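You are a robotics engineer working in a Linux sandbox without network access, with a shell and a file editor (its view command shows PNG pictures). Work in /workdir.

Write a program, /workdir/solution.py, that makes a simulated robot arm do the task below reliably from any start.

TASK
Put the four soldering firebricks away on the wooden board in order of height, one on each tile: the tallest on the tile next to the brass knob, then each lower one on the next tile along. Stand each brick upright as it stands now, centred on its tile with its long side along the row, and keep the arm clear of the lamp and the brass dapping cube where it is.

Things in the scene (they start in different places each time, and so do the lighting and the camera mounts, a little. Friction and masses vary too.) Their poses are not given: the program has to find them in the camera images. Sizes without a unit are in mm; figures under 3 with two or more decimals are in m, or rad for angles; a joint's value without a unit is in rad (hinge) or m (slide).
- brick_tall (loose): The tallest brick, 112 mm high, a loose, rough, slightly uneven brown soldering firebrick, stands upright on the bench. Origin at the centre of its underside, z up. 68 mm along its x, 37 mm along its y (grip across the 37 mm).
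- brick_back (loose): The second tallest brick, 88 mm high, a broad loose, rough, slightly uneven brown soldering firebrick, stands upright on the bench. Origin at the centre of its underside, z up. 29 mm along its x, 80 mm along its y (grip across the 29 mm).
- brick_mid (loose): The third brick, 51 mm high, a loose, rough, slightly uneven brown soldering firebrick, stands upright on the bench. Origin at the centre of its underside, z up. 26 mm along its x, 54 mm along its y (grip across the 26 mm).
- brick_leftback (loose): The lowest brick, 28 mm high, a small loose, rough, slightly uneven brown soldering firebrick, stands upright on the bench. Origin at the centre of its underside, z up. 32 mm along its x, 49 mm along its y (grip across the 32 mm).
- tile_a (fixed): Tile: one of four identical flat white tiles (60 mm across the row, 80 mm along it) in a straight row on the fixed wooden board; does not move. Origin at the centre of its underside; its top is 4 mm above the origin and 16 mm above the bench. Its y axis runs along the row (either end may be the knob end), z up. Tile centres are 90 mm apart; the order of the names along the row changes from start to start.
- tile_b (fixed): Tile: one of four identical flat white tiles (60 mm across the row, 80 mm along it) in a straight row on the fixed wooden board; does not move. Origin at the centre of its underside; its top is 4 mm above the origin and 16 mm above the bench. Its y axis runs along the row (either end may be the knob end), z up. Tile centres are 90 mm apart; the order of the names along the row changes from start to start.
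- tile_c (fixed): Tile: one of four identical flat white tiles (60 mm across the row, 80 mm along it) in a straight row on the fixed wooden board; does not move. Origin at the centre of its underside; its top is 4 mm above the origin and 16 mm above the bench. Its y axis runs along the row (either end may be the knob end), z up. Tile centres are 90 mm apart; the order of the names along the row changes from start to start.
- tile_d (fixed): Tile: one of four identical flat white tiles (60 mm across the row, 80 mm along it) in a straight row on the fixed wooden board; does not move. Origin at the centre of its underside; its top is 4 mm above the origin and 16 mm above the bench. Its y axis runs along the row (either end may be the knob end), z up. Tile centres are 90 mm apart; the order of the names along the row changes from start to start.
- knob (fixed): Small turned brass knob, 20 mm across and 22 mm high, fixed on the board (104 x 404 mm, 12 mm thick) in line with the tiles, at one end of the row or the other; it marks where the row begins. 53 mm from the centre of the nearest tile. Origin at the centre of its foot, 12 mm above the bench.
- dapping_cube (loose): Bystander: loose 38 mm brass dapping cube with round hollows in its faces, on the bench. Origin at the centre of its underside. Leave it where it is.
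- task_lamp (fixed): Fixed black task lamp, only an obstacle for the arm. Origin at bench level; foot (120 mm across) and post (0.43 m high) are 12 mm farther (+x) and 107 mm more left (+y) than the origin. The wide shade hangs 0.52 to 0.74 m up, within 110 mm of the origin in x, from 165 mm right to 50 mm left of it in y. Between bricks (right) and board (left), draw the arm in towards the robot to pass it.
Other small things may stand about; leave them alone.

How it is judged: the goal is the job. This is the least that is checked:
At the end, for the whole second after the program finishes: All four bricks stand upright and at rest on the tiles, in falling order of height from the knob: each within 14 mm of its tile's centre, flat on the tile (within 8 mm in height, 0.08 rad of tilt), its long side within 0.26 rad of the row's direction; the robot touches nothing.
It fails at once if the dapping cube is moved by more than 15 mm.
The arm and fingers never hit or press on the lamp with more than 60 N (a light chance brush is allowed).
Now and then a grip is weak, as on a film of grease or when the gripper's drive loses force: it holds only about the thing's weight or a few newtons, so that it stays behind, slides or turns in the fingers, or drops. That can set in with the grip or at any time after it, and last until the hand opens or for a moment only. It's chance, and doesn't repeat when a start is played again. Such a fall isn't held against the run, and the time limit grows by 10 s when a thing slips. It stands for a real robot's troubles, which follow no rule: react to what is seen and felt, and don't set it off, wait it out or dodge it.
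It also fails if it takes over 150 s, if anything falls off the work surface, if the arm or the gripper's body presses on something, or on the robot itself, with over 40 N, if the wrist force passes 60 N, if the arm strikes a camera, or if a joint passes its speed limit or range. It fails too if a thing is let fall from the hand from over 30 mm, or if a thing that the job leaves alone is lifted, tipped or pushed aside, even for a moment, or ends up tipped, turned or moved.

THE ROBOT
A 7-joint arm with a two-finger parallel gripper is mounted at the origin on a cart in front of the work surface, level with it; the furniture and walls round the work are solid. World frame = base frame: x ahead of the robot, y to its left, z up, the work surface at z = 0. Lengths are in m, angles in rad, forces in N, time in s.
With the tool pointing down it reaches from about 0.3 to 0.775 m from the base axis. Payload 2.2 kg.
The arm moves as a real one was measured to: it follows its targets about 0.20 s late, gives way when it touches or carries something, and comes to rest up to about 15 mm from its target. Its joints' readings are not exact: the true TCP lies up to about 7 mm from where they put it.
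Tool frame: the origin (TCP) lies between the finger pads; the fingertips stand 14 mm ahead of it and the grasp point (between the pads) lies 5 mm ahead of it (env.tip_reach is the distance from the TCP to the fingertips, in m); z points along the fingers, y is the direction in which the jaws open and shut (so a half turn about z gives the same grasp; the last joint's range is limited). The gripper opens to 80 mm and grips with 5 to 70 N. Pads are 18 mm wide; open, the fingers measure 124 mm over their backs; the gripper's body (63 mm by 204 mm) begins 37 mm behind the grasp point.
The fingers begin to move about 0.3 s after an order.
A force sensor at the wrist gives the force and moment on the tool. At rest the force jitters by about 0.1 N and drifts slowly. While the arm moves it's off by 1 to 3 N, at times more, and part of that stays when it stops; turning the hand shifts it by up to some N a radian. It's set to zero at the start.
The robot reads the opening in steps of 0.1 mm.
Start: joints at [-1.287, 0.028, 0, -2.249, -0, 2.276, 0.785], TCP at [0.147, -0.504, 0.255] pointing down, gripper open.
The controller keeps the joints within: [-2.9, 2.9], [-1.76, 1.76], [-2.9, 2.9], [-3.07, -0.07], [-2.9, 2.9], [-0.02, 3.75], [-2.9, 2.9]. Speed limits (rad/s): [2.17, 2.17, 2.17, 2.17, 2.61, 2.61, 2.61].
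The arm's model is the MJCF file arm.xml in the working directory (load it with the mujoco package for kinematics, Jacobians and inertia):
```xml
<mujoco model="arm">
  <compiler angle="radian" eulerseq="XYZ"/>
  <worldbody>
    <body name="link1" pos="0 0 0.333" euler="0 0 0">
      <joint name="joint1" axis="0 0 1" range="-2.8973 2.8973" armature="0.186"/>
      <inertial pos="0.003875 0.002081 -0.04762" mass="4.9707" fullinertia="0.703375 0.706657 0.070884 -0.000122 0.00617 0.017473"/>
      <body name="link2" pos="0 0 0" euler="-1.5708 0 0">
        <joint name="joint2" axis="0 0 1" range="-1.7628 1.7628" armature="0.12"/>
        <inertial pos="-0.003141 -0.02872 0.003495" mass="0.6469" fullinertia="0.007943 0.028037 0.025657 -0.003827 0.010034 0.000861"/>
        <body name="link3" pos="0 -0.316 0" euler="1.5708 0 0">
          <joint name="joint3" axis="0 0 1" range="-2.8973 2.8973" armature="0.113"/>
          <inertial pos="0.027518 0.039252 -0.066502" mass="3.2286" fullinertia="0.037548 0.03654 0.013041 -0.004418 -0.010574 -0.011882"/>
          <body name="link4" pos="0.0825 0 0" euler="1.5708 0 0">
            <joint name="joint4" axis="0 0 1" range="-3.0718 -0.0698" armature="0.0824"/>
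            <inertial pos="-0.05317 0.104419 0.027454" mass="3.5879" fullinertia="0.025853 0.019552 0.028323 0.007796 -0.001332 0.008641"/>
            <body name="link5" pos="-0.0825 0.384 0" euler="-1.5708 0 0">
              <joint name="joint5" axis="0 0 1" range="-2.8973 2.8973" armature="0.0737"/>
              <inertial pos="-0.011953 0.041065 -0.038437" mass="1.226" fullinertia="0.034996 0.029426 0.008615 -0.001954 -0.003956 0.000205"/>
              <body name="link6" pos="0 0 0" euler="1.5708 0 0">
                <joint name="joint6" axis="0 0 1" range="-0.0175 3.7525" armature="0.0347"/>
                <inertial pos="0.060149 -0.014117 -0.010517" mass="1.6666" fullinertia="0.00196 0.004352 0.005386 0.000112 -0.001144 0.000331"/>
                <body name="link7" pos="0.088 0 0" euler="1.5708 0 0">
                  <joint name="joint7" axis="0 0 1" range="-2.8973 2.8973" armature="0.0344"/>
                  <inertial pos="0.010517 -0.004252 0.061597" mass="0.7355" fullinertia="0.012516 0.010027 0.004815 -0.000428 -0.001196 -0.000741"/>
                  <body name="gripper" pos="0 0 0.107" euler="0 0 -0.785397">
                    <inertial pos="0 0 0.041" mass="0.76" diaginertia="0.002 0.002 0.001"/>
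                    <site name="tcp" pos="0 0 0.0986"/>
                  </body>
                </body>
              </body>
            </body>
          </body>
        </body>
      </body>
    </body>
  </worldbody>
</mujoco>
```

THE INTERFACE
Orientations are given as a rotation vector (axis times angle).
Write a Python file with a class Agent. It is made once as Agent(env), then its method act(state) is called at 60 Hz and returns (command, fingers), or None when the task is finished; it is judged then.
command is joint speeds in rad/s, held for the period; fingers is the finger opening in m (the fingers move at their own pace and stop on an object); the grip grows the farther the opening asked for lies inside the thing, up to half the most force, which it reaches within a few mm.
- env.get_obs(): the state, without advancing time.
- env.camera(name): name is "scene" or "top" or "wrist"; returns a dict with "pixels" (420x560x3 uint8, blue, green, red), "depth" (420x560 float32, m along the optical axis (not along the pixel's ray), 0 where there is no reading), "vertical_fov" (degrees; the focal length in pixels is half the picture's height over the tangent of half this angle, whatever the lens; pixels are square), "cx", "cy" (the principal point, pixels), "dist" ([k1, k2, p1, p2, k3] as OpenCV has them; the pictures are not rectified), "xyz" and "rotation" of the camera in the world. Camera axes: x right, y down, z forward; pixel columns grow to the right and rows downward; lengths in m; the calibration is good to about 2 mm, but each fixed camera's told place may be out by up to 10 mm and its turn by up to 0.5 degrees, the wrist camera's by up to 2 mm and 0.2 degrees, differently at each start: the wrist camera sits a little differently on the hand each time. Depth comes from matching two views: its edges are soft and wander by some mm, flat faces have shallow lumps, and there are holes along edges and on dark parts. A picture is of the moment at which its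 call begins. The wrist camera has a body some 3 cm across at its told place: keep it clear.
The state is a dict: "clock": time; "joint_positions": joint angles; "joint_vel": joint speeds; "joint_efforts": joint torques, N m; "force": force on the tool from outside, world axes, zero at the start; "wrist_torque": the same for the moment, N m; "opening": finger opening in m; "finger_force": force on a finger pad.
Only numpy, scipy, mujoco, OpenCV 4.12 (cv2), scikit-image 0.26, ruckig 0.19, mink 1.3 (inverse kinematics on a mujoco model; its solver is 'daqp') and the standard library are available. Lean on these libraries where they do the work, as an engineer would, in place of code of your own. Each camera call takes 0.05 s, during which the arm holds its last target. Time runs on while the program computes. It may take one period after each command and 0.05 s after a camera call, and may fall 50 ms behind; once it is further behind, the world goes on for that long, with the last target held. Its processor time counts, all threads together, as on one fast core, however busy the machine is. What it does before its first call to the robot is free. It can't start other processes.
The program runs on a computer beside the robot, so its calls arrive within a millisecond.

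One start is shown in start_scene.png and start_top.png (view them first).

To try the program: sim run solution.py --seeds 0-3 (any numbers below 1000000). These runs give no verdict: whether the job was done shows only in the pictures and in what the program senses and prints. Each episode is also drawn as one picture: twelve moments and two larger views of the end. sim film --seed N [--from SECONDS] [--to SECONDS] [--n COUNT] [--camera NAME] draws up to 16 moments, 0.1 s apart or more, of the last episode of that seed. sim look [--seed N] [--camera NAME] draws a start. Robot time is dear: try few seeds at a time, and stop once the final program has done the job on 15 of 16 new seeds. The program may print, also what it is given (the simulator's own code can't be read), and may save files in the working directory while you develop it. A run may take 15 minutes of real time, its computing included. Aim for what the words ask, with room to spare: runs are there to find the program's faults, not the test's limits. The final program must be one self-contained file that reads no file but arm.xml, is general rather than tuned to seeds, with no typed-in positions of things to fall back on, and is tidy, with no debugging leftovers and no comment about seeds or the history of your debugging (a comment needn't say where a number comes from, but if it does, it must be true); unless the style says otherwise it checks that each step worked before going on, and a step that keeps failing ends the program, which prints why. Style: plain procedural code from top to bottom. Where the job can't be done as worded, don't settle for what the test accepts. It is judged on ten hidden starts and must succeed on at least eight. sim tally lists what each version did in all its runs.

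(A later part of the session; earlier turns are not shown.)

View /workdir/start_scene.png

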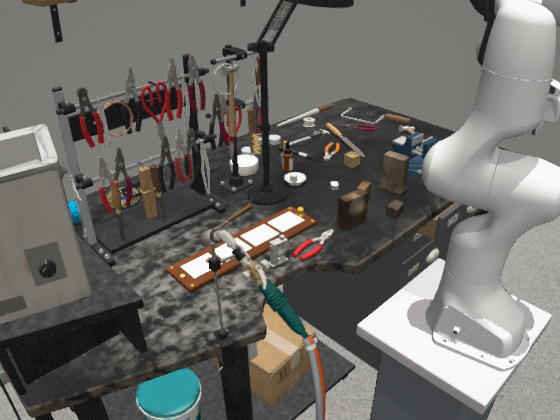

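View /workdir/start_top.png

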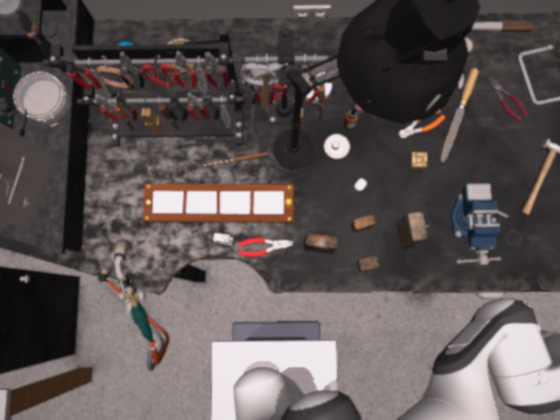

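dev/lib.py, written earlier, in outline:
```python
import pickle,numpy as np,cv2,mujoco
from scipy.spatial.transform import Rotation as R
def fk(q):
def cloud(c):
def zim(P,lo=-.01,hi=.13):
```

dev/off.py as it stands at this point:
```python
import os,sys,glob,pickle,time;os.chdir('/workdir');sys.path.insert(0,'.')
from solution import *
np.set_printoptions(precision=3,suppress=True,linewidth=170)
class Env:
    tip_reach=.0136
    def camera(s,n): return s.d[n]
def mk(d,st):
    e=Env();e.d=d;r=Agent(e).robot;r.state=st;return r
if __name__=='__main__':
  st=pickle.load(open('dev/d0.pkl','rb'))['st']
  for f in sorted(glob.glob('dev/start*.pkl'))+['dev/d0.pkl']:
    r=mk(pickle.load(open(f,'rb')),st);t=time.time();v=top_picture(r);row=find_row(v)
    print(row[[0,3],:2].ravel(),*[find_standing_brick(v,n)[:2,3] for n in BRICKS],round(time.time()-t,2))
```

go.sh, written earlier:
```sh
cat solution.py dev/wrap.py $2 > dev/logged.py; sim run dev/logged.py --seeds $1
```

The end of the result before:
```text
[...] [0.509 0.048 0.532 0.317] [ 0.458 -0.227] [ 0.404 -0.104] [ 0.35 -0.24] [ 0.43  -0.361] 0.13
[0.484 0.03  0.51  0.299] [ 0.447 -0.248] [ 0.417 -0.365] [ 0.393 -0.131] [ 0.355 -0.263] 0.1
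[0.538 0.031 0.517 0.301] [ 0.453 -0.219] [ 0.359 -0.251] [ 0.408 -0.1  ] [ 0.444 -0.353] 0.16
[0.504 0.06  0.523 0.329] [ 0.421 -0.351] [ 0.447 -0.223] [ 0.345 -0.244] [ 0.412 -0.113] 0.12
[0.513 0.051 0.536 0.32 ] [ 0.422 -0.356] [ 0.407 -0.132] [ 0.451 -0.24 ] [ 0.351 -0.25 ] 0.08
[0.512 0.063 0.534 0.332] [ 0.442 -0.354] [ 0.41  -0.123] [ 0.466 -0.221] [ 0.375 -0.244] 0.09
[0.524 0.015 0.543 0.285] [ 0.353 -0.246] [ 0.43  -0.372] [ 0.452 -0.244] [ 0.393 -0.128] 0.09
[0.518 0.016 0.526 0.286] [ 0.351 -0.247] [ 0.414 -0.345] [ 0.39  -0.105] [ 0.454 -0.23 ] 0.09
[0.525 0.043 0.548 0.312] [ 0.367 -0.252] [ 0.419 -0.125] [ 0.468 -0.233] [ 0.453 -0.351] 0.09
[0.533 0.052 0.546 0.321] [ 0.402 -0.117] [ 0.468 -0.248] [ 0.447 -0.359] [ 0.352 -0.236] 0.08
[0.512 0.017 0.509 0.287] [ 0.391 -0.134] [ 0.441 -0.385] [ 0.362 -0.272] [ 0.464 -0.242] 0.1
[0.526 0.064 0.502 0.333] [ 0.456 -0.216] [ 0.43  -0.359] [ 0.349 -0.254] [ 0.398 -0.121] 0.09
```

```bash
cd /workdir; time sh go.sh 1
```

```text
seed 1: ran (50.59 s, 0.74 s of it while the program computed)
  peaks (forces smoothed over 0.04 s; joint_speed as a share of its limit): {'wrist_N': 7.41, 'joint_speed': 0.53}
  printed:
    16.0 placed brick_tall [-0.3  1.9 -0. ] yaw -0.001 pose [ 0.52  0.32  0.2   1.66  0.   -0.    0.  ]
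    brick_tall True
    28.5 placed brick_back [ 0.2  0.2 -0.5] yaw -0.003 pose [ 0.52  0.23  0.17 -1.48 -0.    0.    0.  ]
    brick_back True
    39.7 placed brick_mid [ 0.5 -2.8 -0.1] yaw -0.003 pose [ 0.53  0.14  0.14 -1.48 -0.    0.   -0.  ]
    brick_mid True
    49.0 placed brick_leftback [ 0.1 -3.1 -0.3] yaw -0.018 pose [ 0.54  0.05  0.12 -1.48 -0.    0.    0.  ]
    brick_leftback True
    dev/run_0.24441.pkl
    min arm gap [ 0.052 14.35 ]
seed 1 drawn, picture: /workdir/pics/film_15_1.png
1 run

real	1m9.415s
user	0m0.054s
sys	0m0.015s
```

View /workdir/pics/film_15_1.png

```bash
cd /workdir/dev; cat > show.py <<'E'
from lib import *
import sys
d=pickle.load(open(sys.argv[1].replace('dev/',''),'rb'));log=d['log']
a,b=(float(sys.argv[2]),float(sys.argv[3])) if len(sys.argv)>2 else (0,999)
log=[l for l in log if a<=l[0]['clock']<=b]
t=np.array([l[0]['clock'] for l in log]);P=np.array([fk(l[0]['joint_positions'])[0] for l in log]);Pr=np.array([fk(l[1])[0] for l in log])
rot=[R.from_matrix(fk(l[0]['joint_positions'])[1]@fk(l[1])[1].T).as_rotvec() for l in log]
g=lambda k:[l[0][k] for l in log]
plot(t,[('xy',P[:,:2]),('z',P[:,2]),('err',(P-Pr)*1000),('rot',rot),('F',g('force')),('T',g('wrist_torque')),('open',np.c_[g('opening'),[l[3] for l in log]]),('ff',g('finger_force'))],'../m.png',H=150)
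ps=[p for p in d['pics'] if a<=p[1]['clock']<=b];ims=[]
for n,st,c,who in ps[:24]:
    im=np.hstack([c['pixels'],zim(cloud(c),-.01,.2)]);im=cv2.resize(im,None,fx=.5,fy=.5,interpolation=3);cv2.putText(im,'%.1f %s'%(st['clock'],who),(3,14),0,.5,(0,255,255));ims.append(im)
while len(ims)%3 or not ims: ims.append(np.zeros((210,560,3),np.uint8))
cv2.imwrite('../h.png',np.vstack([np.hstack(ims[i:i+3]) for i in range(0,len(ims),3)]))
E
python show.py run_0.24441.pkl
```

View /workdir/m.png

View /workdir/h.png

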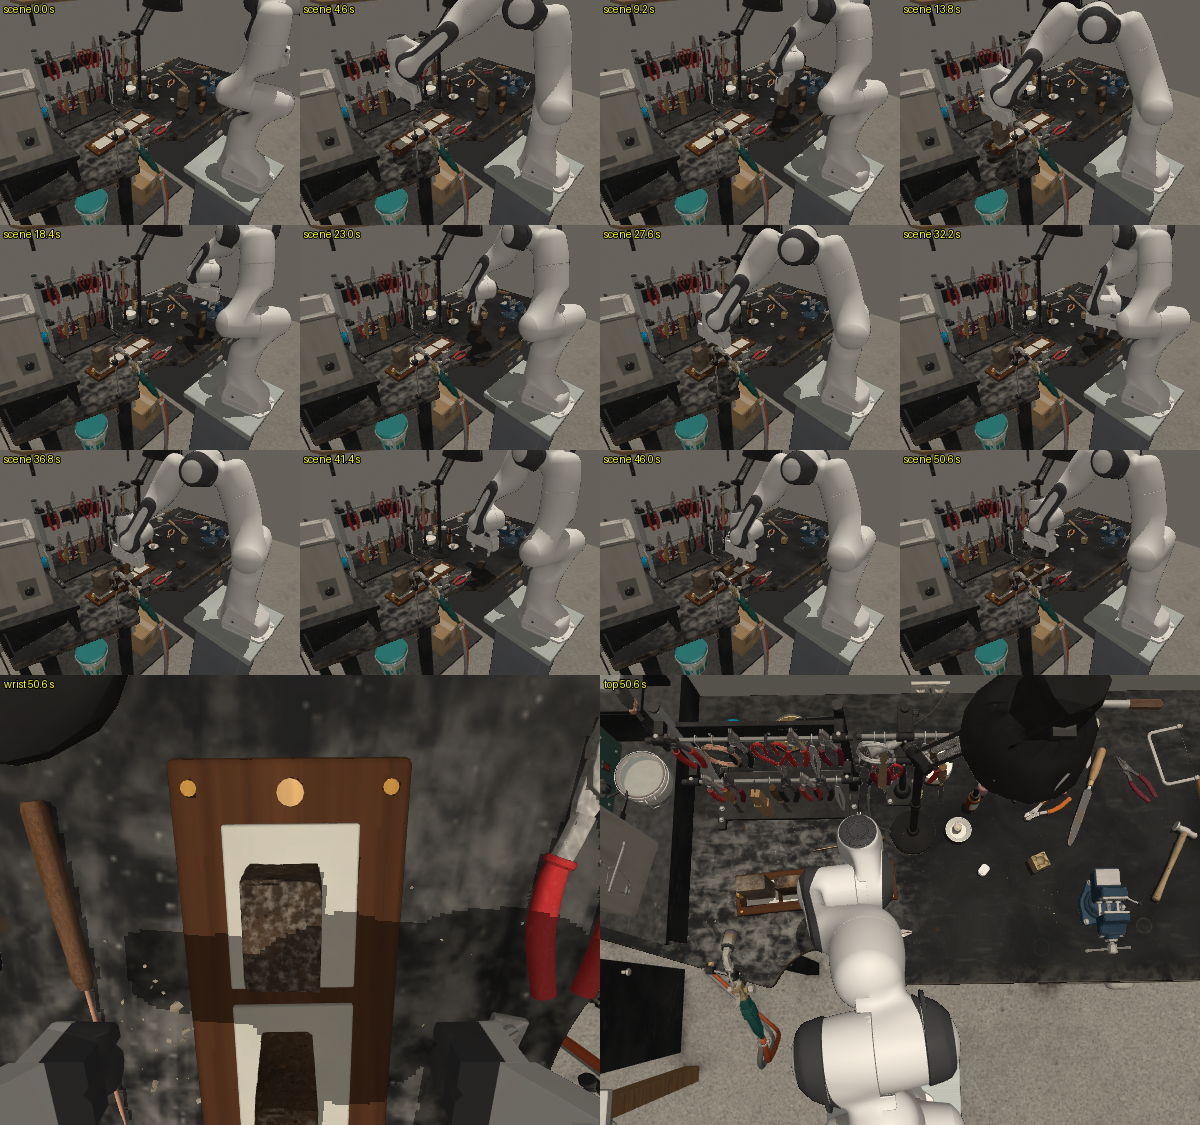

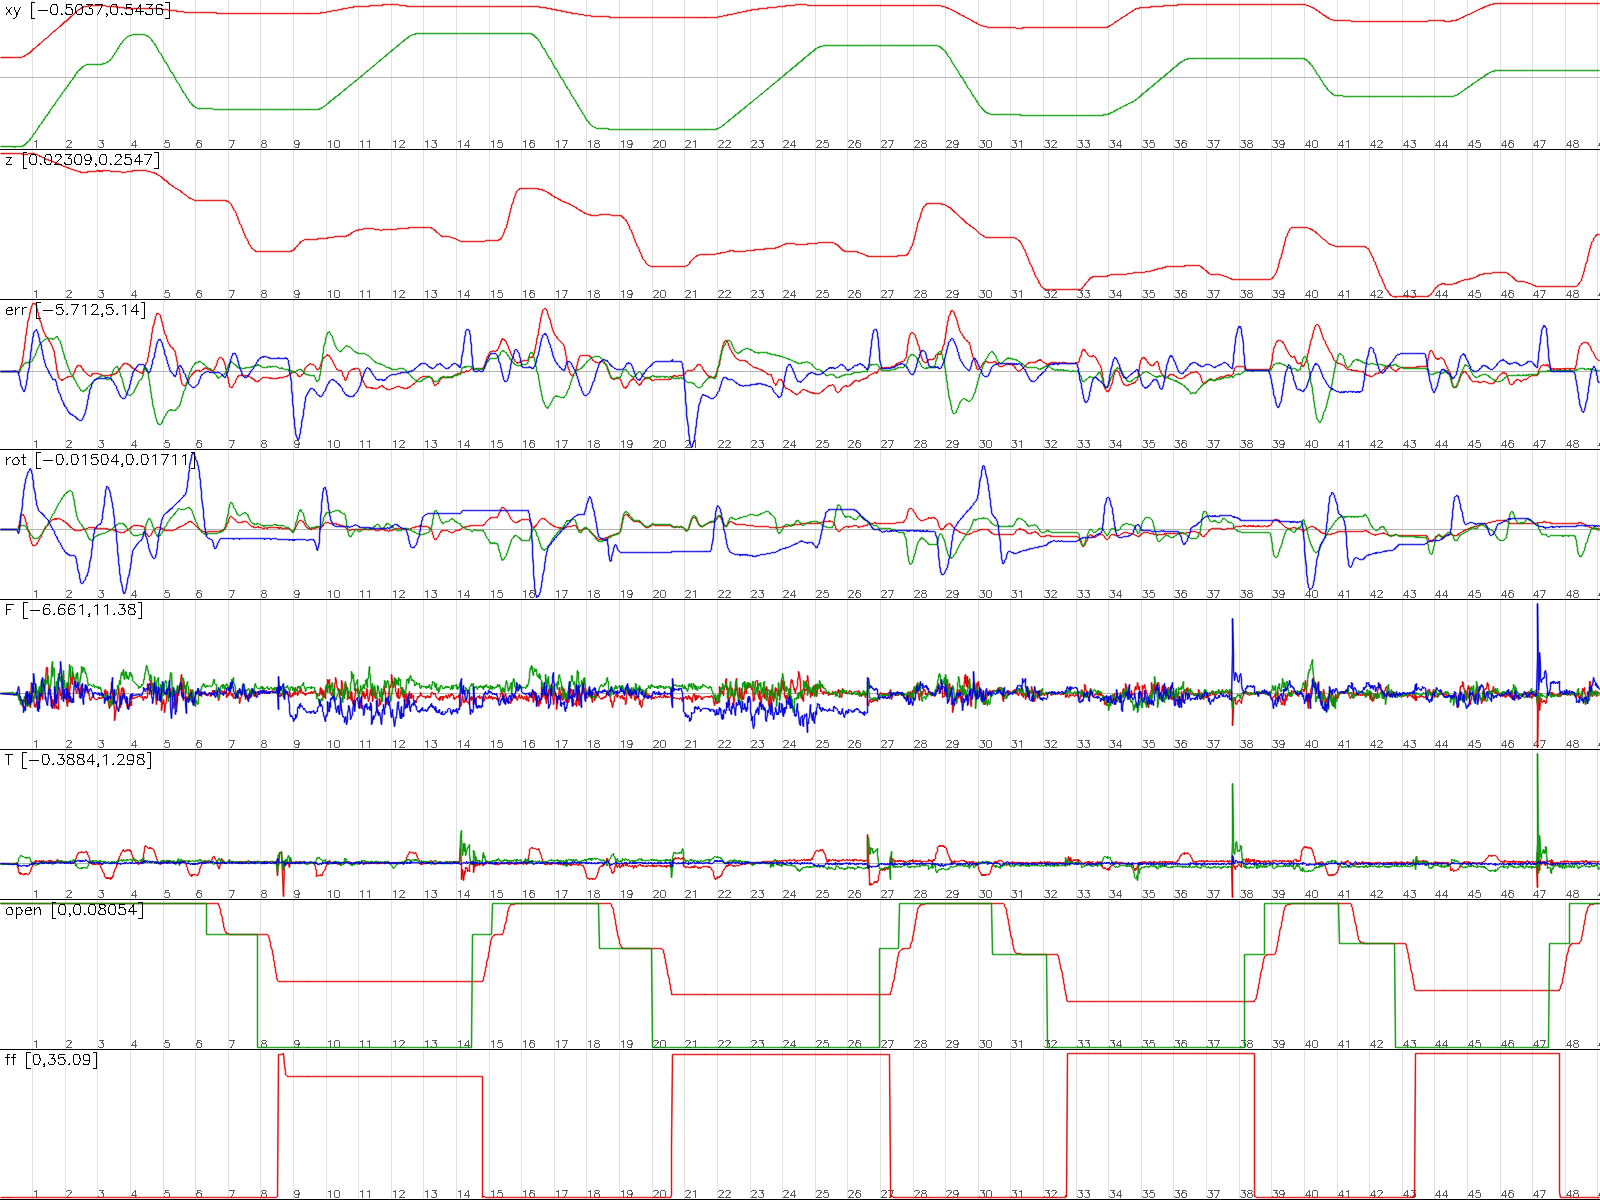

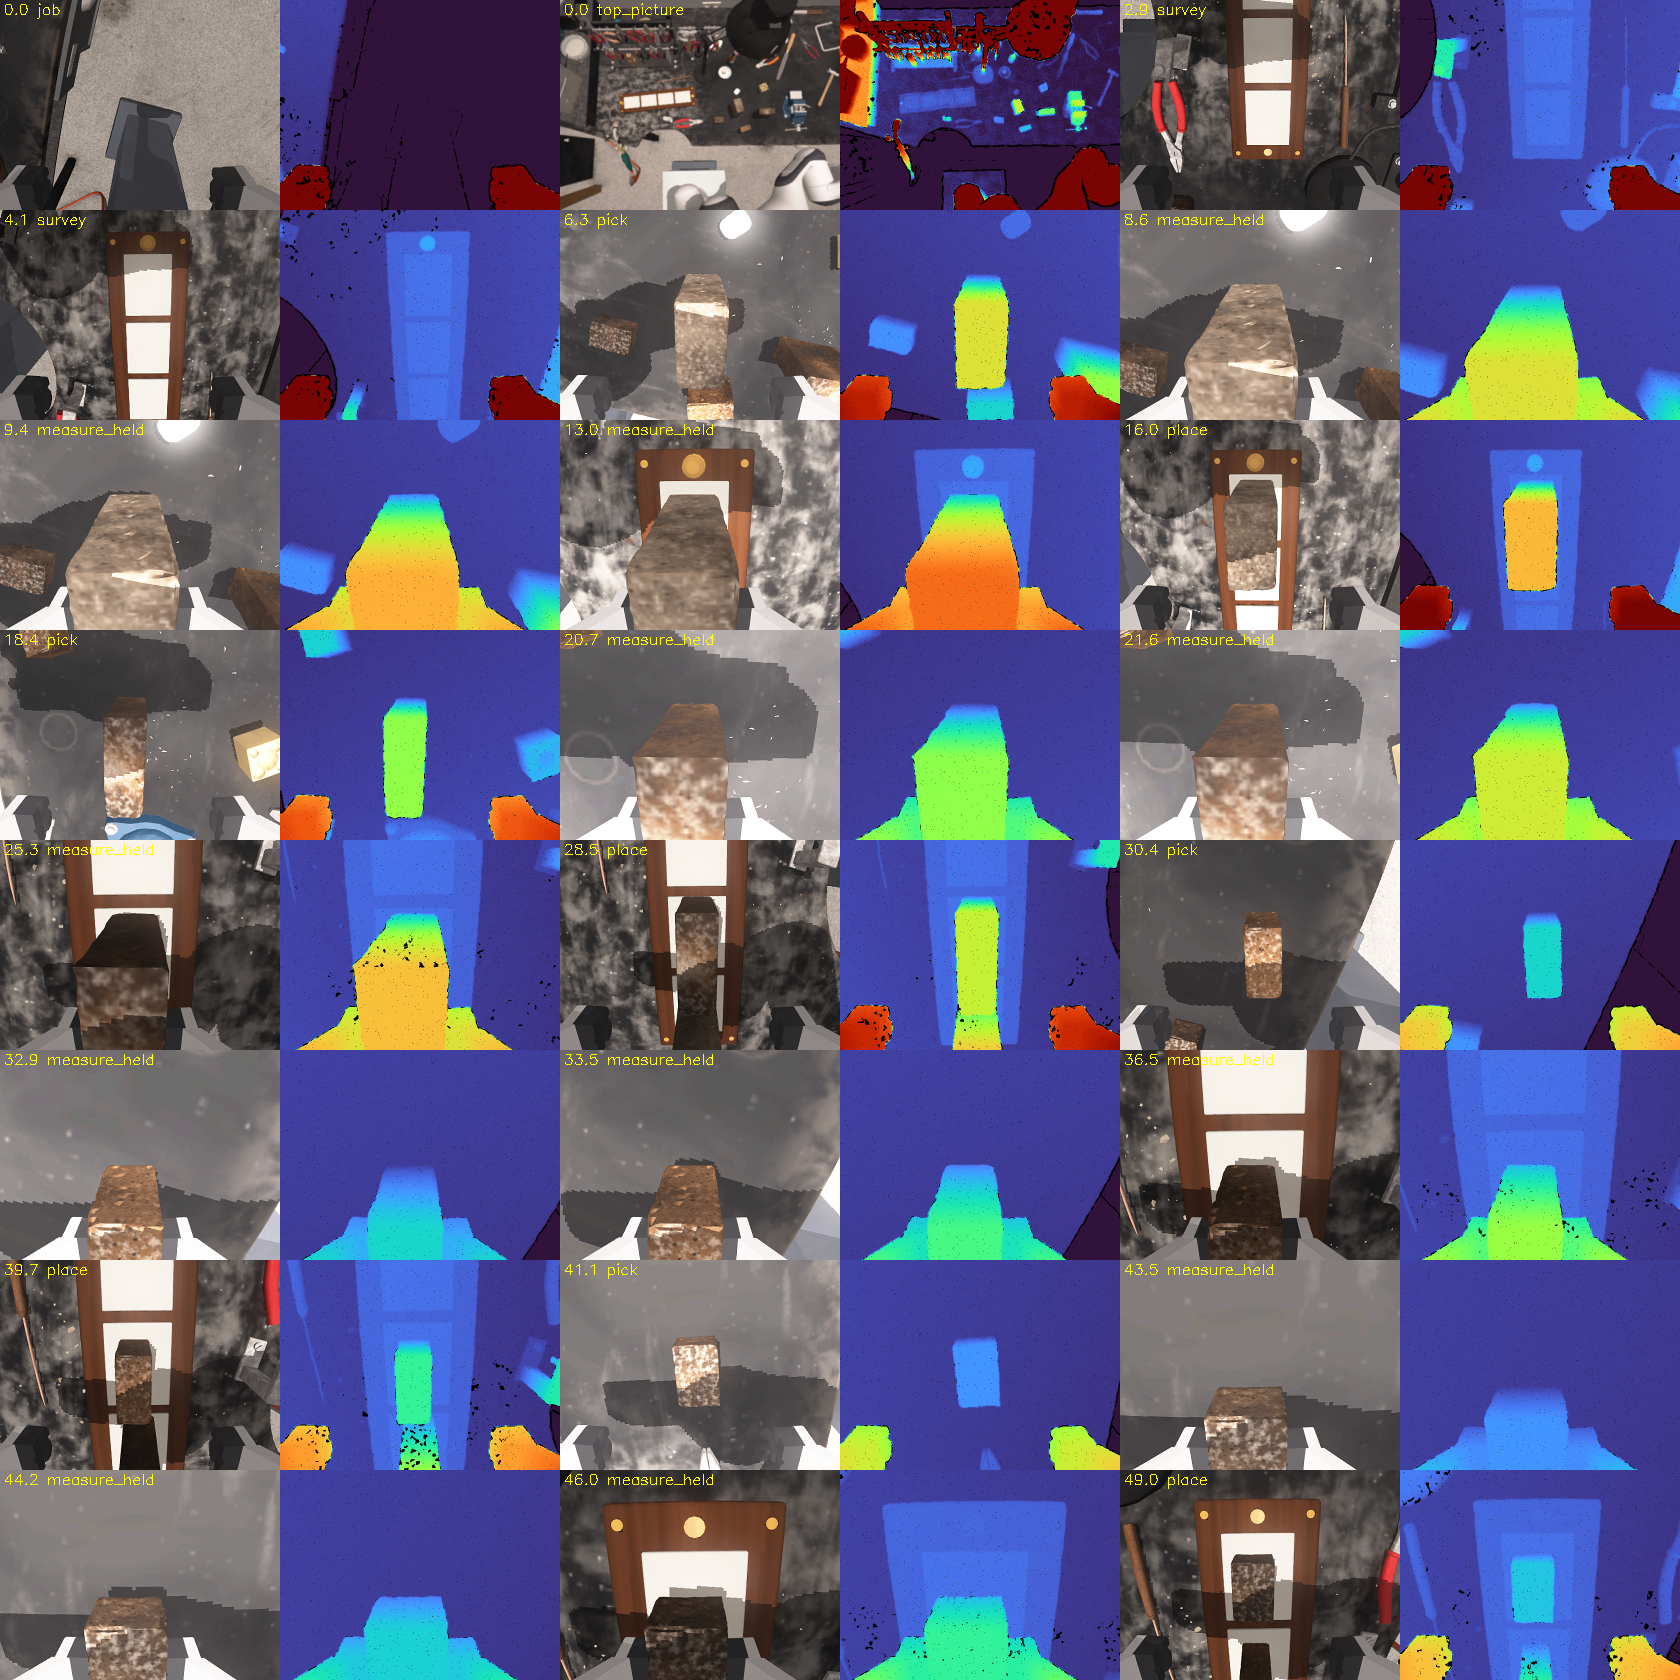

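```bash
cd /workdir; time sh go.sh 2-6
```

```text
seed 2: ran (53.59 s, 0.88 s of it while the program computed)
  peaks (forces smoothed over 0.04 s; joint_speed as a share of its limit): {'wrist_N': 5.09, 'joint_speed': 0.46}
  printed:
    14.2 placed brick_tall [-0.9 -0.5  0.9] yaw 0.009 pose [ 0.51  0.02  0.2   1.49 -0.    0.   -0.  ]
    brick_tall True
    25.7 placed brick_back [ 0.5 -0.9  0.4] yaw -0.010 pose [0.52 0.1  0.17 1.49 0.   0.   0.  ]
    brick_back True
    37.6 placed brick_mid [ 0.8 -2.3  0.6] yaw 0.009 pose [ 0.53  0.19  0.14  1.49 -0.    0.    0.  ]
    brick_mid True
    52.1 placed brick_leftback [ 4.5 -2.9 -0.7] yaw -0.000 pose [0.54 0.28 0.12 1.49 0.   0.   0.8 ]
    brick_leftback True
    dev/run_0.23419.pkl
    min arm gap [ 0.039 50.75 ]
seed 3: ran (49.96 s, 0.89 s of it while the program computed)
  peaks (forces smoothed over 0.04 s; joint_speed as a share of its limit): {'wrist_N': 5.36, 'joint_speed': 0.63}
  printed:
    16.7 placed brick_tall [-0.3 -0.1 -0.1] yaw -0.004 pose [ 0.52  0.28  0.2   1.59 -0.    0.   -0.  ]
    brick_tall True
    27.9 placed brick_back [-0.  -0.6 -0.6] yaw 0.002 pose [ 0.52  0.19  0.17 -1.55 -0.    0.   -0.  ]
    brick_back True
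    38.8 placed brick_mid [-0.4 -1.5 -0.2] yaw -0.009 pose [ 0.52  0.1   0.14 -1.55 -0.    0.    0.  ]
    brick_mid True
    48.4 placed brick_leftback [ 0.5 -1.6 -0.4] yaw -0.013 pose [ 0.52  0.01  0.12 -1.55 -0.    0.    0.  ]
    brick_leftback True
    dev/run_0.24898.pkl
    min arm gap [ 0.055 15.083]
seed 4: ran (55.32 s, 1.17 s of it while the program computed)
  peaks (forces smoothed over 0.04 s; joint_speed as a share of its limit): {'wrist_N': 5.31, 'joint_speed': 0.49}
  printed:
    16.4 placed brick_tall [-0.1 -1.2  0.2] yaw 0.003 pose [0.53 0.03 0.2  1.49 0.   0.   0.  ]
    brick_tall True
    28.5 placed brick_back [ 0.  -0.9 -0.3] yaw 0.020 pose [ 0.54  0.12  0.17  1.49 -0.    0.    0.  ]
    brick_back True
    40.2 placed brick_mid [ 1.4 -1.5 -0. ] yaw 0.015 pose [ 0.55  0.21  0.13  1.49 -0.    0.    0.  ]
    brick_mid True
    53.7 placed brick_leftback [ 3.4 -1.5 -1.4] yaw -0.006 pose [0.56 0.3  0.12 1.49 0.   0.   0.8 ]
    brick_leftback True
    dev/run_0.24742.pkl
    min arm gap [ 0.041 52.242]
seed 5: ran (53.69 s, 0.86 s of it while the program computed)
  peaks (forces smoothed over 0.04 s; joint_speed as a share of its limit): {'wrist_N': 5.71, 'joint_speed': 0.63}
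  printed:
    14.8 placed brick_tall [-1.4  0.4 -0.1] yaw 0.001 pose [ 0.53  0.05  0.2   1.53  0.   -0.    0.  ]
    brick_tall True
    26.8 placed brick_back [ 0.1 -0.9 -0.6] yaw 0.007 pose [ 0.54  0.14  0.17  1.53 -0.    0.   -0.  ]
    brick_back True
    38.0 placed brick_mid [ 0.9 -2.1 -0.3] yaw -0.015 pose [ 0.54  0.23  0.14  1.53 -0.   -0.   -0.  ]
    brick_mid True
    52.1 placed brick_leftback [ 2.8 -2.3 -2. ] yaw -0.000 pose [0.55 0.32 0.12 1.53 0.   0.   1.  ]
    brick_leftback True
    dev/run_0.22310.pkl
    min arm gap [ 0.035 50.65 ]
seed 6: ran (49.28 s, 0.41 s of it while the program computed)
  peaks (forces smoothed over 0.04 s; joint_speed as a share of its limit): {'wrist_N': 7.2, 'joint_speed': 0.59}
  printed:
    15.8 placed brick_tall [ 0.6 -0.4 -0.2] yaw 0.008 pose [ 0.53  0.29  0.2   1.55 -0.    0.   -0.  ]
    brick_tall True
    28.2 placed brick_back [ 0.4  0.3 -0.6] yaw 0.003 pose [ 0.53  0.2   0.17 -1.6  -0.    0.    0.  ]
    brick_back True
    38.8 placed brick_mid [ 0.6  0.1 -0.3] yaw -0.001 pose [ 0.53  0.11  0.13 -1.6  -0.   -0.   -0.  ]
    brick_mid True
    47.9 placed brick_leftback [ 0.8 -1.  -0.4] yaw -0.002 pose [ 0.53  0.02  0.13 -1.6   0.   -0.    0.  ]
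    brick_leftback True
    dev/run_0.22911.pkl
    min arm gap [ 0.063 13.975]
seed 2 drawn, picture: /workdir/pics/film_20_2.png
seed 3 drawn, picture: /workdir/pics/film_20_3.png
seed 4 drawn, picture: /workdir/pics/film_20_4.png
seed 5 drawn, picture: /workdir/pics/film_20_5.png
seed 6 drawn, picture: /workdir/pics/film_20_6.png
5 run

real	3m14.051s
user	0m0.045s
sys	0m0.051s
```

View /workdir/pics/film_20_5.png

```bash
cd /workdir/dev; cat > grips.py <<'E'
from lib import *
import glob,sys
from scipy import ndimage as ni
for f in sys.argv[1:] or sorted(glob.glob('run_*')):
    log=pickle.load(open(f,'rb'))['log'];ff=np.array([l[0]['finger_force'] for l in log]);op=np.array([l[0]['opening'] for l in log]);cm=np.array([l[3] for l in log]);t=np.array([l[0]['clock'] for l in log])
    lab,n=ni.label(cm==0);print(f,end=' ')
    for k in range(1,n+1):
        i=np.nonzero(lab==k)[0][55:]
        if len(i): print('| t%.0f ff %.0f-%.0f op %.1f-%.1f'%(t[i[0]],ff[i].min(),ff[i].max(),op[i].min()*1e3,op[i].max()*1e3),end=' ')
    print()
E
python grips.py; python show.py run_0.22310.pkl 38 53; MUJOCO_GL=egl python -c "
import mujoco
m=mujoco.MjModel.from_xml_path('../arm.xml');r=mujoco.Renderer(m);print('egl ok')" 2>&1 | tail -1;  MUJOCO_GL=osmesa python -c "
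import mujoco
m=mujoco.MjModel.from_xml_path('../arm.xml');r=mujoco.Renderer(m);print('osmesa ok')" 2>&1 | tail -1
```

View /workdir/m.png

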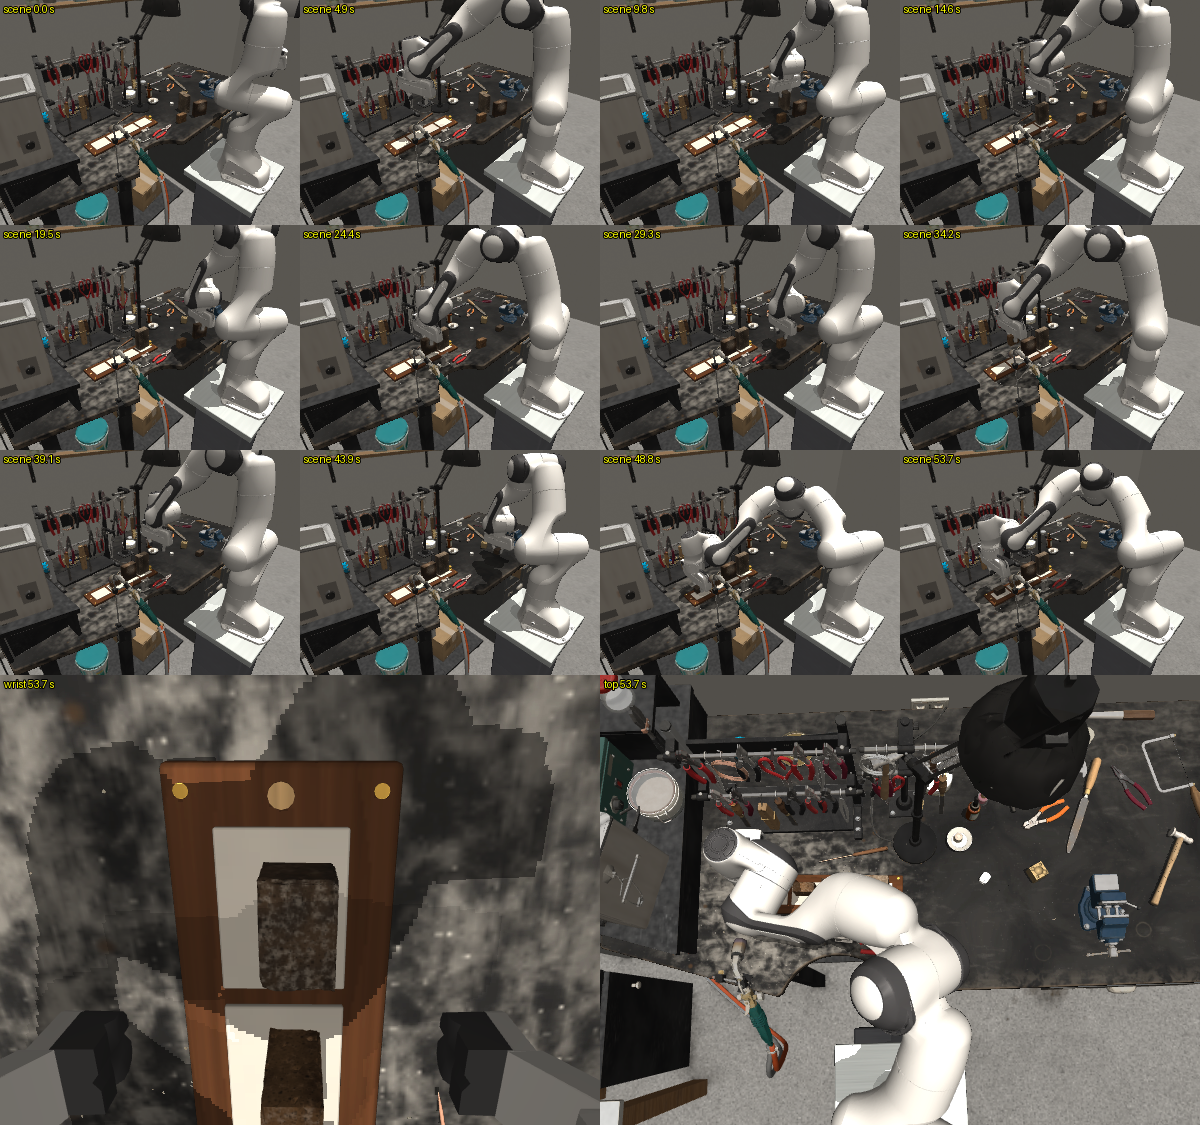

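```text
run_0.22310.pkl | t9 ff 35-35 op 36.4-36.4 | t19 ff 35-35 op 29.1-29.1 | t31 ff 35-35 op 25.4-25.4 | t43 ff 35-35 op 31.5-31.5 
run_0.22911.pkl | t8 ff 35-35 op 36.4-36.4 | t21 ff 35-35 op 29.1-29.1 | t33 ff 12-35 op 25.4-25.5 | t43 ff 35-35 op 31.5-31.5 
run_0.23419.pkl | t9 ff 35-35 op 36.4-36.4 | t18 ff 35-35 op 29.1-29.1 | t30 ff 35-35 op 25.4-25.4 | t42 ff 9-19 op 31.6-31.7 
run_0.24441.pkl | t9 ff 29-29 op 36.4-36.4 | t21 ff 35-35 op 29.2-29.2 | t33 ff 35-35 op 25.4-25.4 | t44 ff 35-35 op 31.5-31.5 
run_0.24742.pkl | t10 ff 35-35 op 36.4-36.4 | t21 ff 35-35 op 29.1-29.1 | t33 ff 35-35 op 25.4-25.4 | t45 ff 35-35 op 31.5-31.6 
run_0.24898.pkl | t9 ff 35-35 op 36.4-36.4 | t21 ff 35-35 op 29.1-29.1 | t32 ff 35-35 op 25.4-25.4 | t43 ff 35-35 op 31.5-31.5 
AttributeError: 'NoneType' object has no attribute 'eglQueryString'
AttributeError: 'NoneType' object has no attribute 'glGetError'
```

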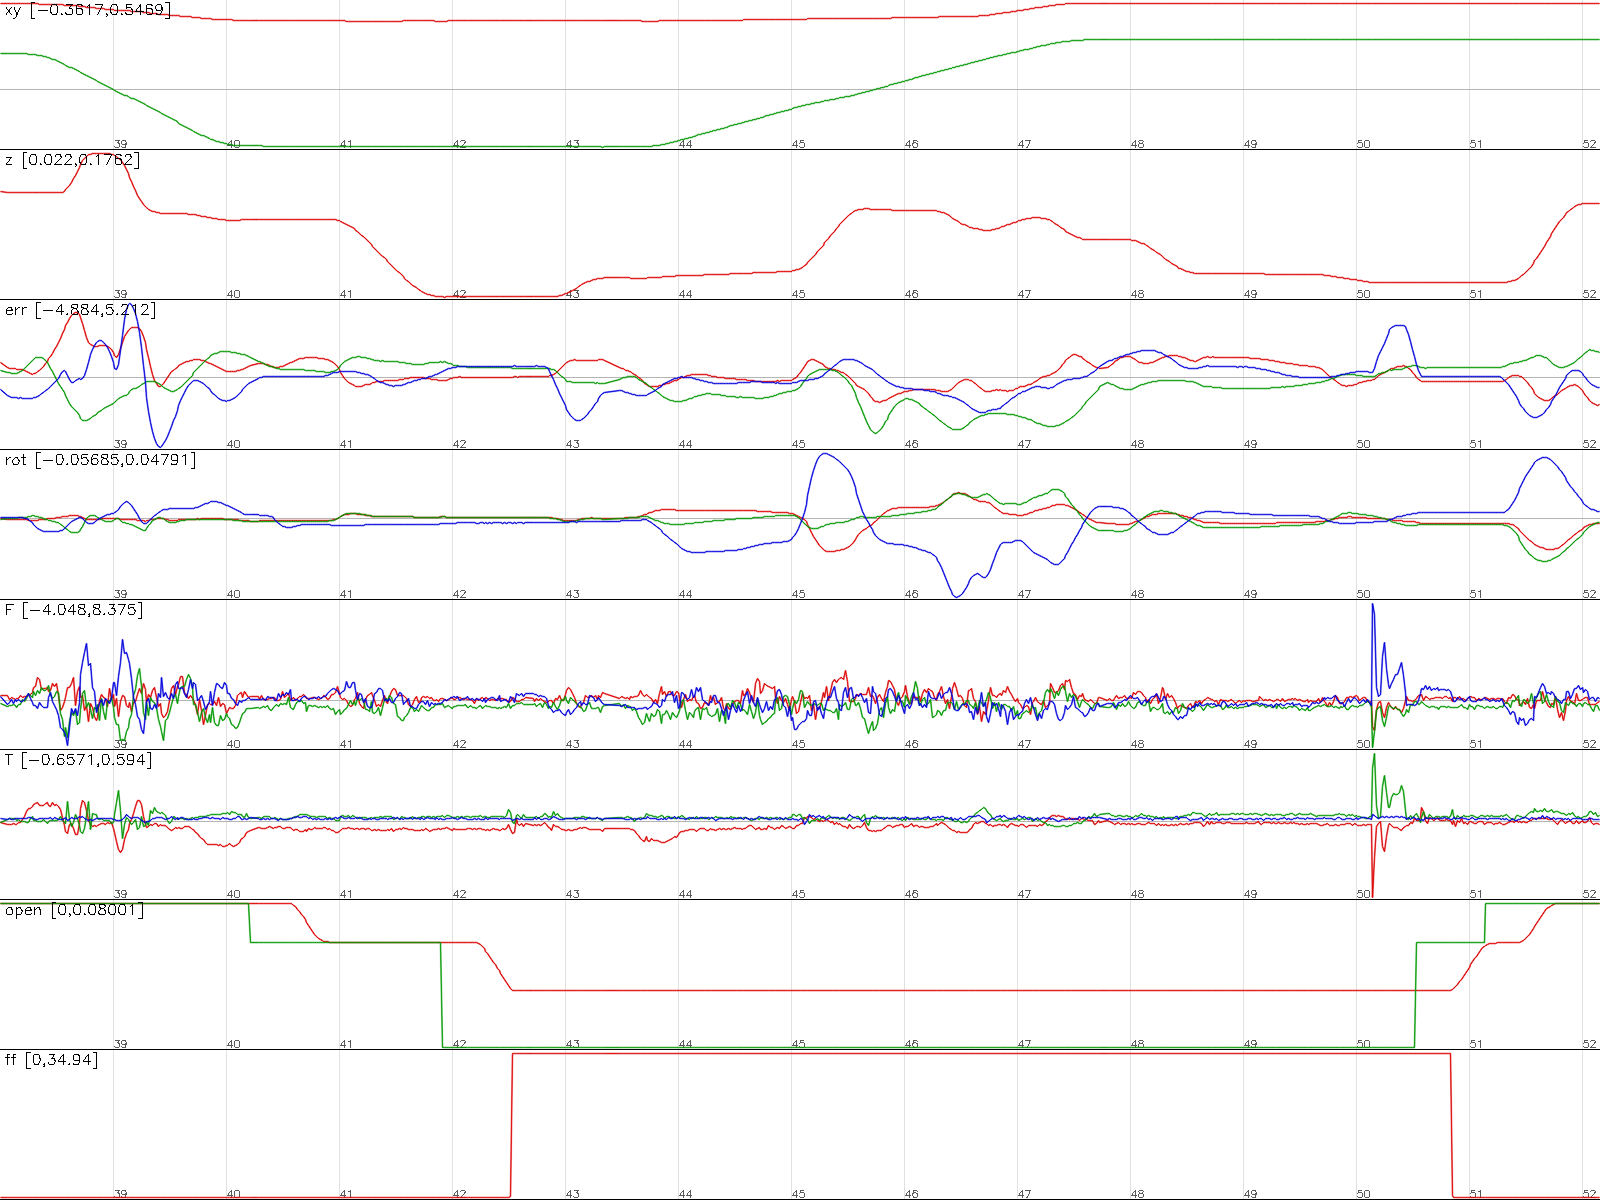

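```bash
cd /workdir/dev; python show.py run_0.23419.pkl 40 52; cp ../m.png a.png; cp ../h.png b.png;  python show.py run_0.22911.pkl 31 39; python -c "
import cv2,numpy as np
a=cv2.imread('a.png');b=cv2.imread('../m.png');cv2.imwrite('../m.png',np.vstack([a[150:300],a[600:750],a[1050:],b[150:300],b[600:750],b[1050:],cv2.resize(cv2.imread('b.png'),(1600,400))]))"
```

View /workdir/m.png

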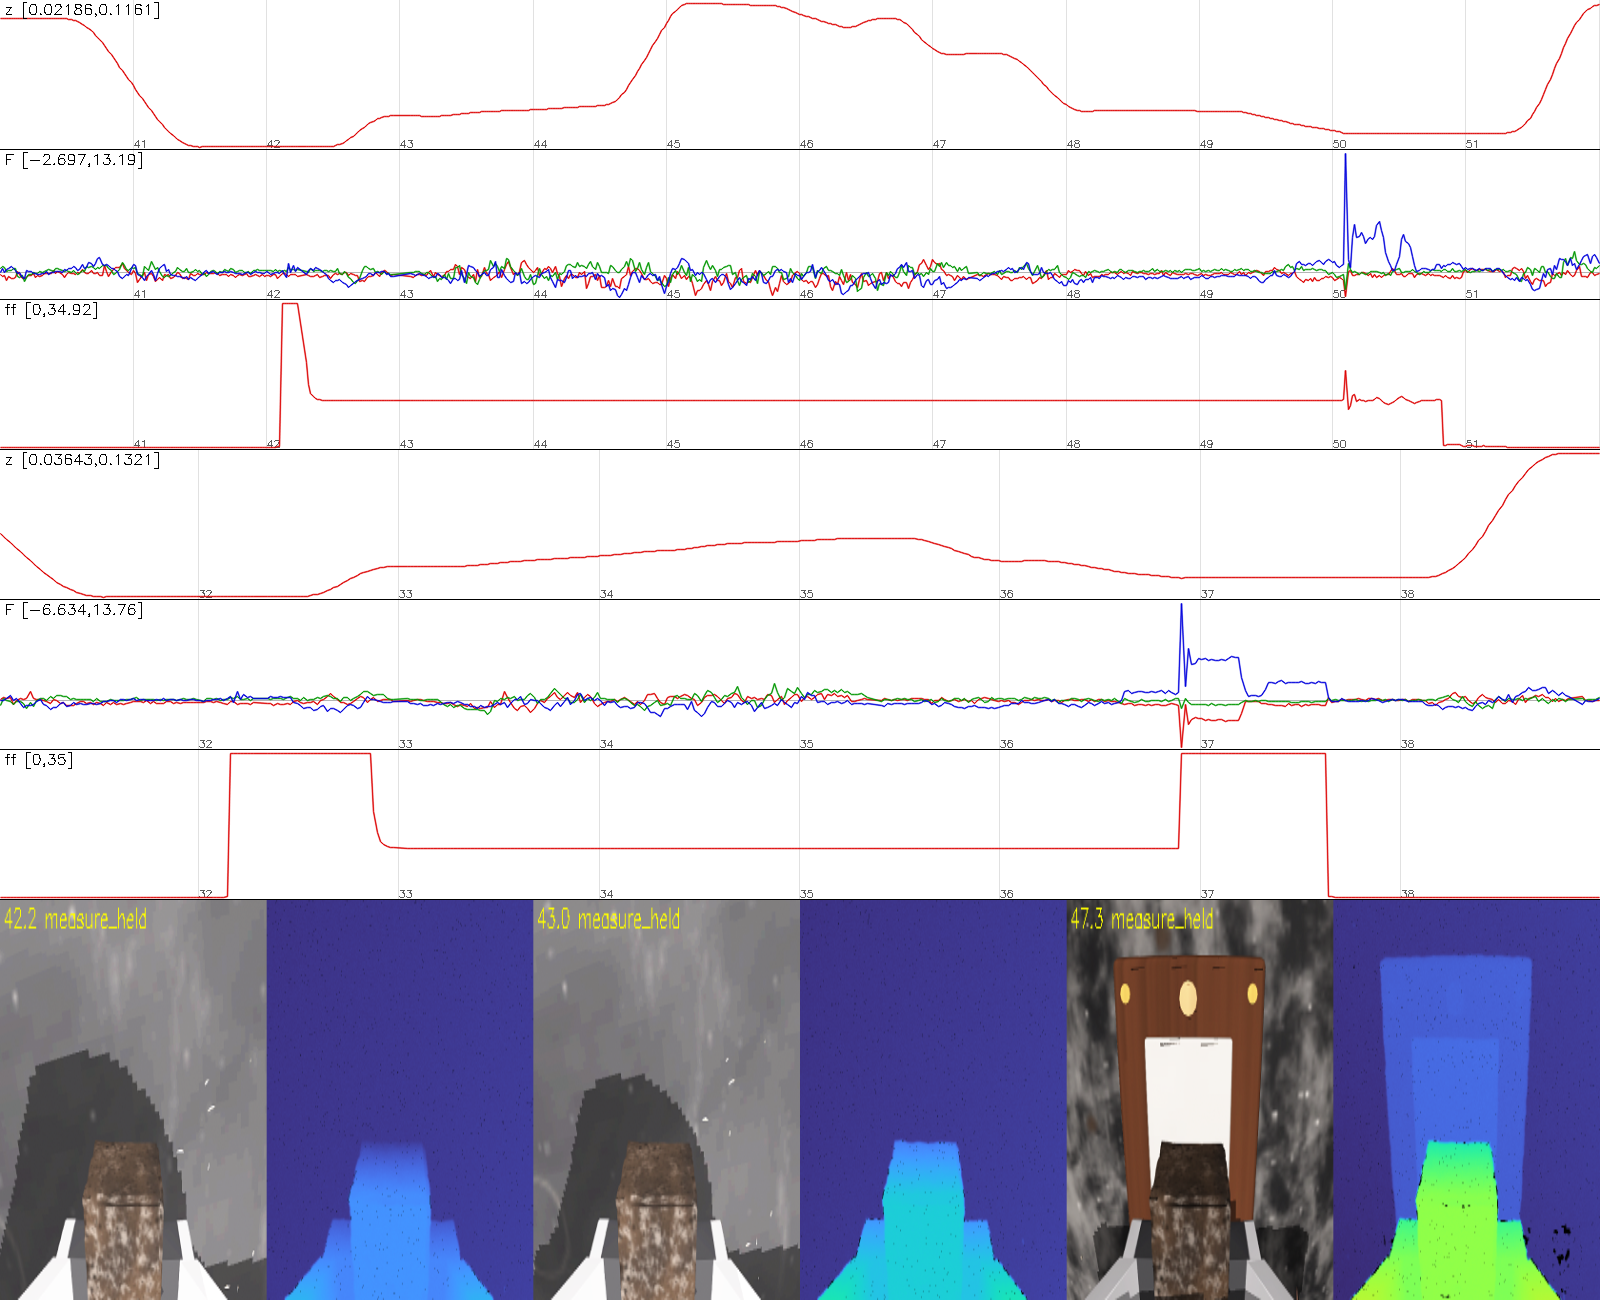

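```bash
cd /workdir; cat > dev/tex.py <<'E'
from off import *
def patch(view,T,size):
    p=local(T,view.points);k=(np.abs(p[...,2]-size[2]/2)<.005)
    g=np.log(view.colour[k].mean(1)+4.);bins=[np.arange(-s/2+.002,s/2-.0015,.001) for s in size[:2]]
    tot=np.histogram2d(*p[k][:,:2].T,bins,weights=g)[0];n=np.histogram2d(*p[k][:,:2].T,bins)[0]
    f=lambda s:ndimage.gaussian_filter(tot,s)/(ndimage.gaussian_filter(n,s)+1e-6)
    d=f(.6)-f(2.);return np.float32(d/np.sqrt(ndimage.gaussian_filter(d*d,3)+1e-5))
def like(a,b): return max(cv2.matchTemplate(a,np.ascontiguousarray(t[3:-3,3:-3]),cv2.TM_CCOEFF_NORMED).max() for t in (b,b[::-1,::-1]))
ims=[]
for f in sorted(glob.glob('dev/run_*')):
    d=pickle.load(open(f,'rb'));ps=[p for p in d['pics'] if p[3] in('pick','place')];row=[]
    for i,b in enumerate(d['world'].bricks):
        P=[]
        for n,st,c,_ in ps[2*i:2*i+2]:
            r=mk({'wrist':c},st);v=picture(r,'wrist',.008);h=tool_frame(r)
            b.frame=frame(h[:3,3]-[0,0,.085-min(.024,b.size[2]-.015)+.005+b.size[2]/2]);T=measure_brick(v,b);P.append(patch(v,T,b.size))
            q=v.points[(np.abs(local(T,v.points)[...,2]-b.size[2]/2)<.003)&(box_distance(local(T,v.points),b.size)<.008)]
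            pl=np.linalg.lstsq(np.c_[local(T,q)[:,:2],np.ones(len(q))],q[:,2],rcond=None)[0]
            gr=v.points[(np.abs(v.points[...,2])<.008)][:,2]
            print(b.name[6:9],((rectangle(q)[1]-b.size[:2])*1000).round(1),pl[:2],'h%.1f g%.1f'%((pl[2]-b.size[2])*1000,np.median(gr)*1000),end=' | ')
        print('ncc %.2f mirrored %.2f'%(like(*P),like(P[0],P[1][::-1])))
E
cd dev; python tex.py
```

```text
tal [-0.2 -1.4] [ 0.02  -0.004] h1.6 g1.9 | tal [ 0.8 -1.5] [-0.006 -0.022] h17.6 g2.7 | ncc 0.66 mirrored 0.11
bac [-0.1 -0.7] [-0.009 -0.016] h1.0 g2.2 | bac [-0.3 -0.6] [-0.    -0.017] h17.3 g3.1 | ncc 0.82 mirrored 0.16
mid [-0.2 -0.8] [-0.01  -0.015] h1.1 g1.5 | mid [-0.5 -1.2] [-0.003 -0.017] h17.6 g2.8 | ncc 0.68 mirrored 0.15
lef [-0.2 -1.5] [0.026 0.005] h1.4 g1.5 | lef [-0.3 -1.4] [-0.001 -0.006] h16.1 g0.9 | ncc 0.86 mirrored 0.17
tal [ 0.4 -1.3] [ 0.002 -0.012] h3.6 g4.1 | tal [ 1.  -1.5] [-0.    -0.014] h20.0 g4.8 | ncc 0.88 mirrored 0.12
bac [ 1.  -0.6] [-0.015 -0.012] h3.4 g4.0 | bac [ 0.1 -0.7] [ 0.004 -0.021] h19.5 g5.1 | ncc 0.92 mirrored 0.18
mid [-0.3 -1.2] [0.009 0.005] h3.6 g3.9 | mid [ 0.  -1.1] [ 0.004 -0.019] h19.6 g4.9 | ncc 0.93 mirrored 0.11
lef [ 0.3 -1. ] [0.005 0.007] h3.1 g3.6 | lef [-0.1 -1.1] [ 0.003 -0.013] h19.5 g4.0 | ncc 0.97 mirrored 0.15
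tal [ 1.4 -0.9] [ 0.008 -0.008] h1.2 g1.3 | tal [ 1.4 -1.3] [-0.005 -0.016] h17.4 g1.8 | ncc 0.85 mirrored 0.12
bac [ 0.8 -0.4] [0.016 0.012] h0.8 g1.3 | bac [ 0.3 -0.6] [ 0.001 -0.017] h17.1 g2.6 | ncc 0.84 mirrored 0.18
mid [-0.8 -0.6] [0.021 0.009] h1.4 g1.1 | mid [-0.4 -0.8] [-0.004 -0.015] h17.5 g2.5 | ncc 0.76 mirrored 0.13
lef [ 0. -1.] [-0.027 -0.01 ] h1.3 g1.2 | lef [ 0.3 -1.3] [-0.002 -0.011] h16.3 g1.1 | ncc 0.90 mirrored 0.12
tal [ 0.4 -1. ] [ 0.006 -0.01 ] h2.5 g2.4 | tal [ 0.5 -1.3] [0.001 0.014] h18.7 g3.5 | ncc 0.74 mirrored 0.06
bac [ 0.3 -0.3] [0.019 0.008] h2.3 g2.5 | bac [ 0.1 -0.5] [-0.004  0.02 ] h18.2 g3.6 | ncc 0.87 mirrored 0.17
mid [-0.5 -0.9] [0.008 0.004] h2.1 g2.5 | mid [-0.3 -1.3] [-0.005  0.014] h18.4 g3.5 | ncc 0.85 mirrored 0.19
lef [-0.3 -1.3] [-0.002  0.011] h1.9 g2.1 | lef [ 0.1 -1.7] [-0.006  0.014] h18.2 g2.3 | ncc 0.84 mirrored 0.10
tal [ 0.9 -1.5] [ 0.005 -0.012] h0.6 g0.7 | tal [ 0.5 -1.3] [-0.006 -0.014] h16.5 g1.1 | ncc 0.92 mirrored 0.11
bac [-0.5 -0.5] [0.017 0.006] h-0.1 g0.6 | bac [ 0.4 -0.4] [-0.001 -0.016] h16.1 g1.6 | ncc 0.91 mirrored 0.14
mid [-0.5 -1.1] [0.023 0.009] h0.4 g0.1 | mid [-0.8 -1.1] [-0.003 -0.014] h16.5 g1.5 | ncc 0.94 mirrored 0.16
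lef [-0. -1.] [-0.017 -0.011] h-0.1 g0.1 | lef [-0.2 -1.2] [-0.004 -0.004] h15.3 g-0.0 | ncc 0.93 mirrored 0.13
tal [ 0.6 -1.1] [ 0.02  -0.009] h3.3 g3.2 | tal [ 0.9 -1.2] [0.001 0.021] h19.3 g4.3 | ncc 0.86 mirrored 0.09
bac [ 0.5 -0.5] [0.013 0.007] h2.4 g3.1 | bac [ 0.6 -0.4] [-0.004  0.021] h18.8 g4.5 | ncc 0.96 mirrored 0.16
mid [-0.3 -0.6] [0.009 0.011] h2.8 g3.1 | mid [ 0.2 -1. ] [-0.004  0.015] h19.0 g4.4 | ncc 0.87 mirrored 0.15
lef [-1.1 -1.2] [0.008 0.003] h2.8 g3.1 | lef [-0.5 -1.3] [-0.006  0.013] h18.8 g3.6 | ncc 0.94 mirrored 0.14
```

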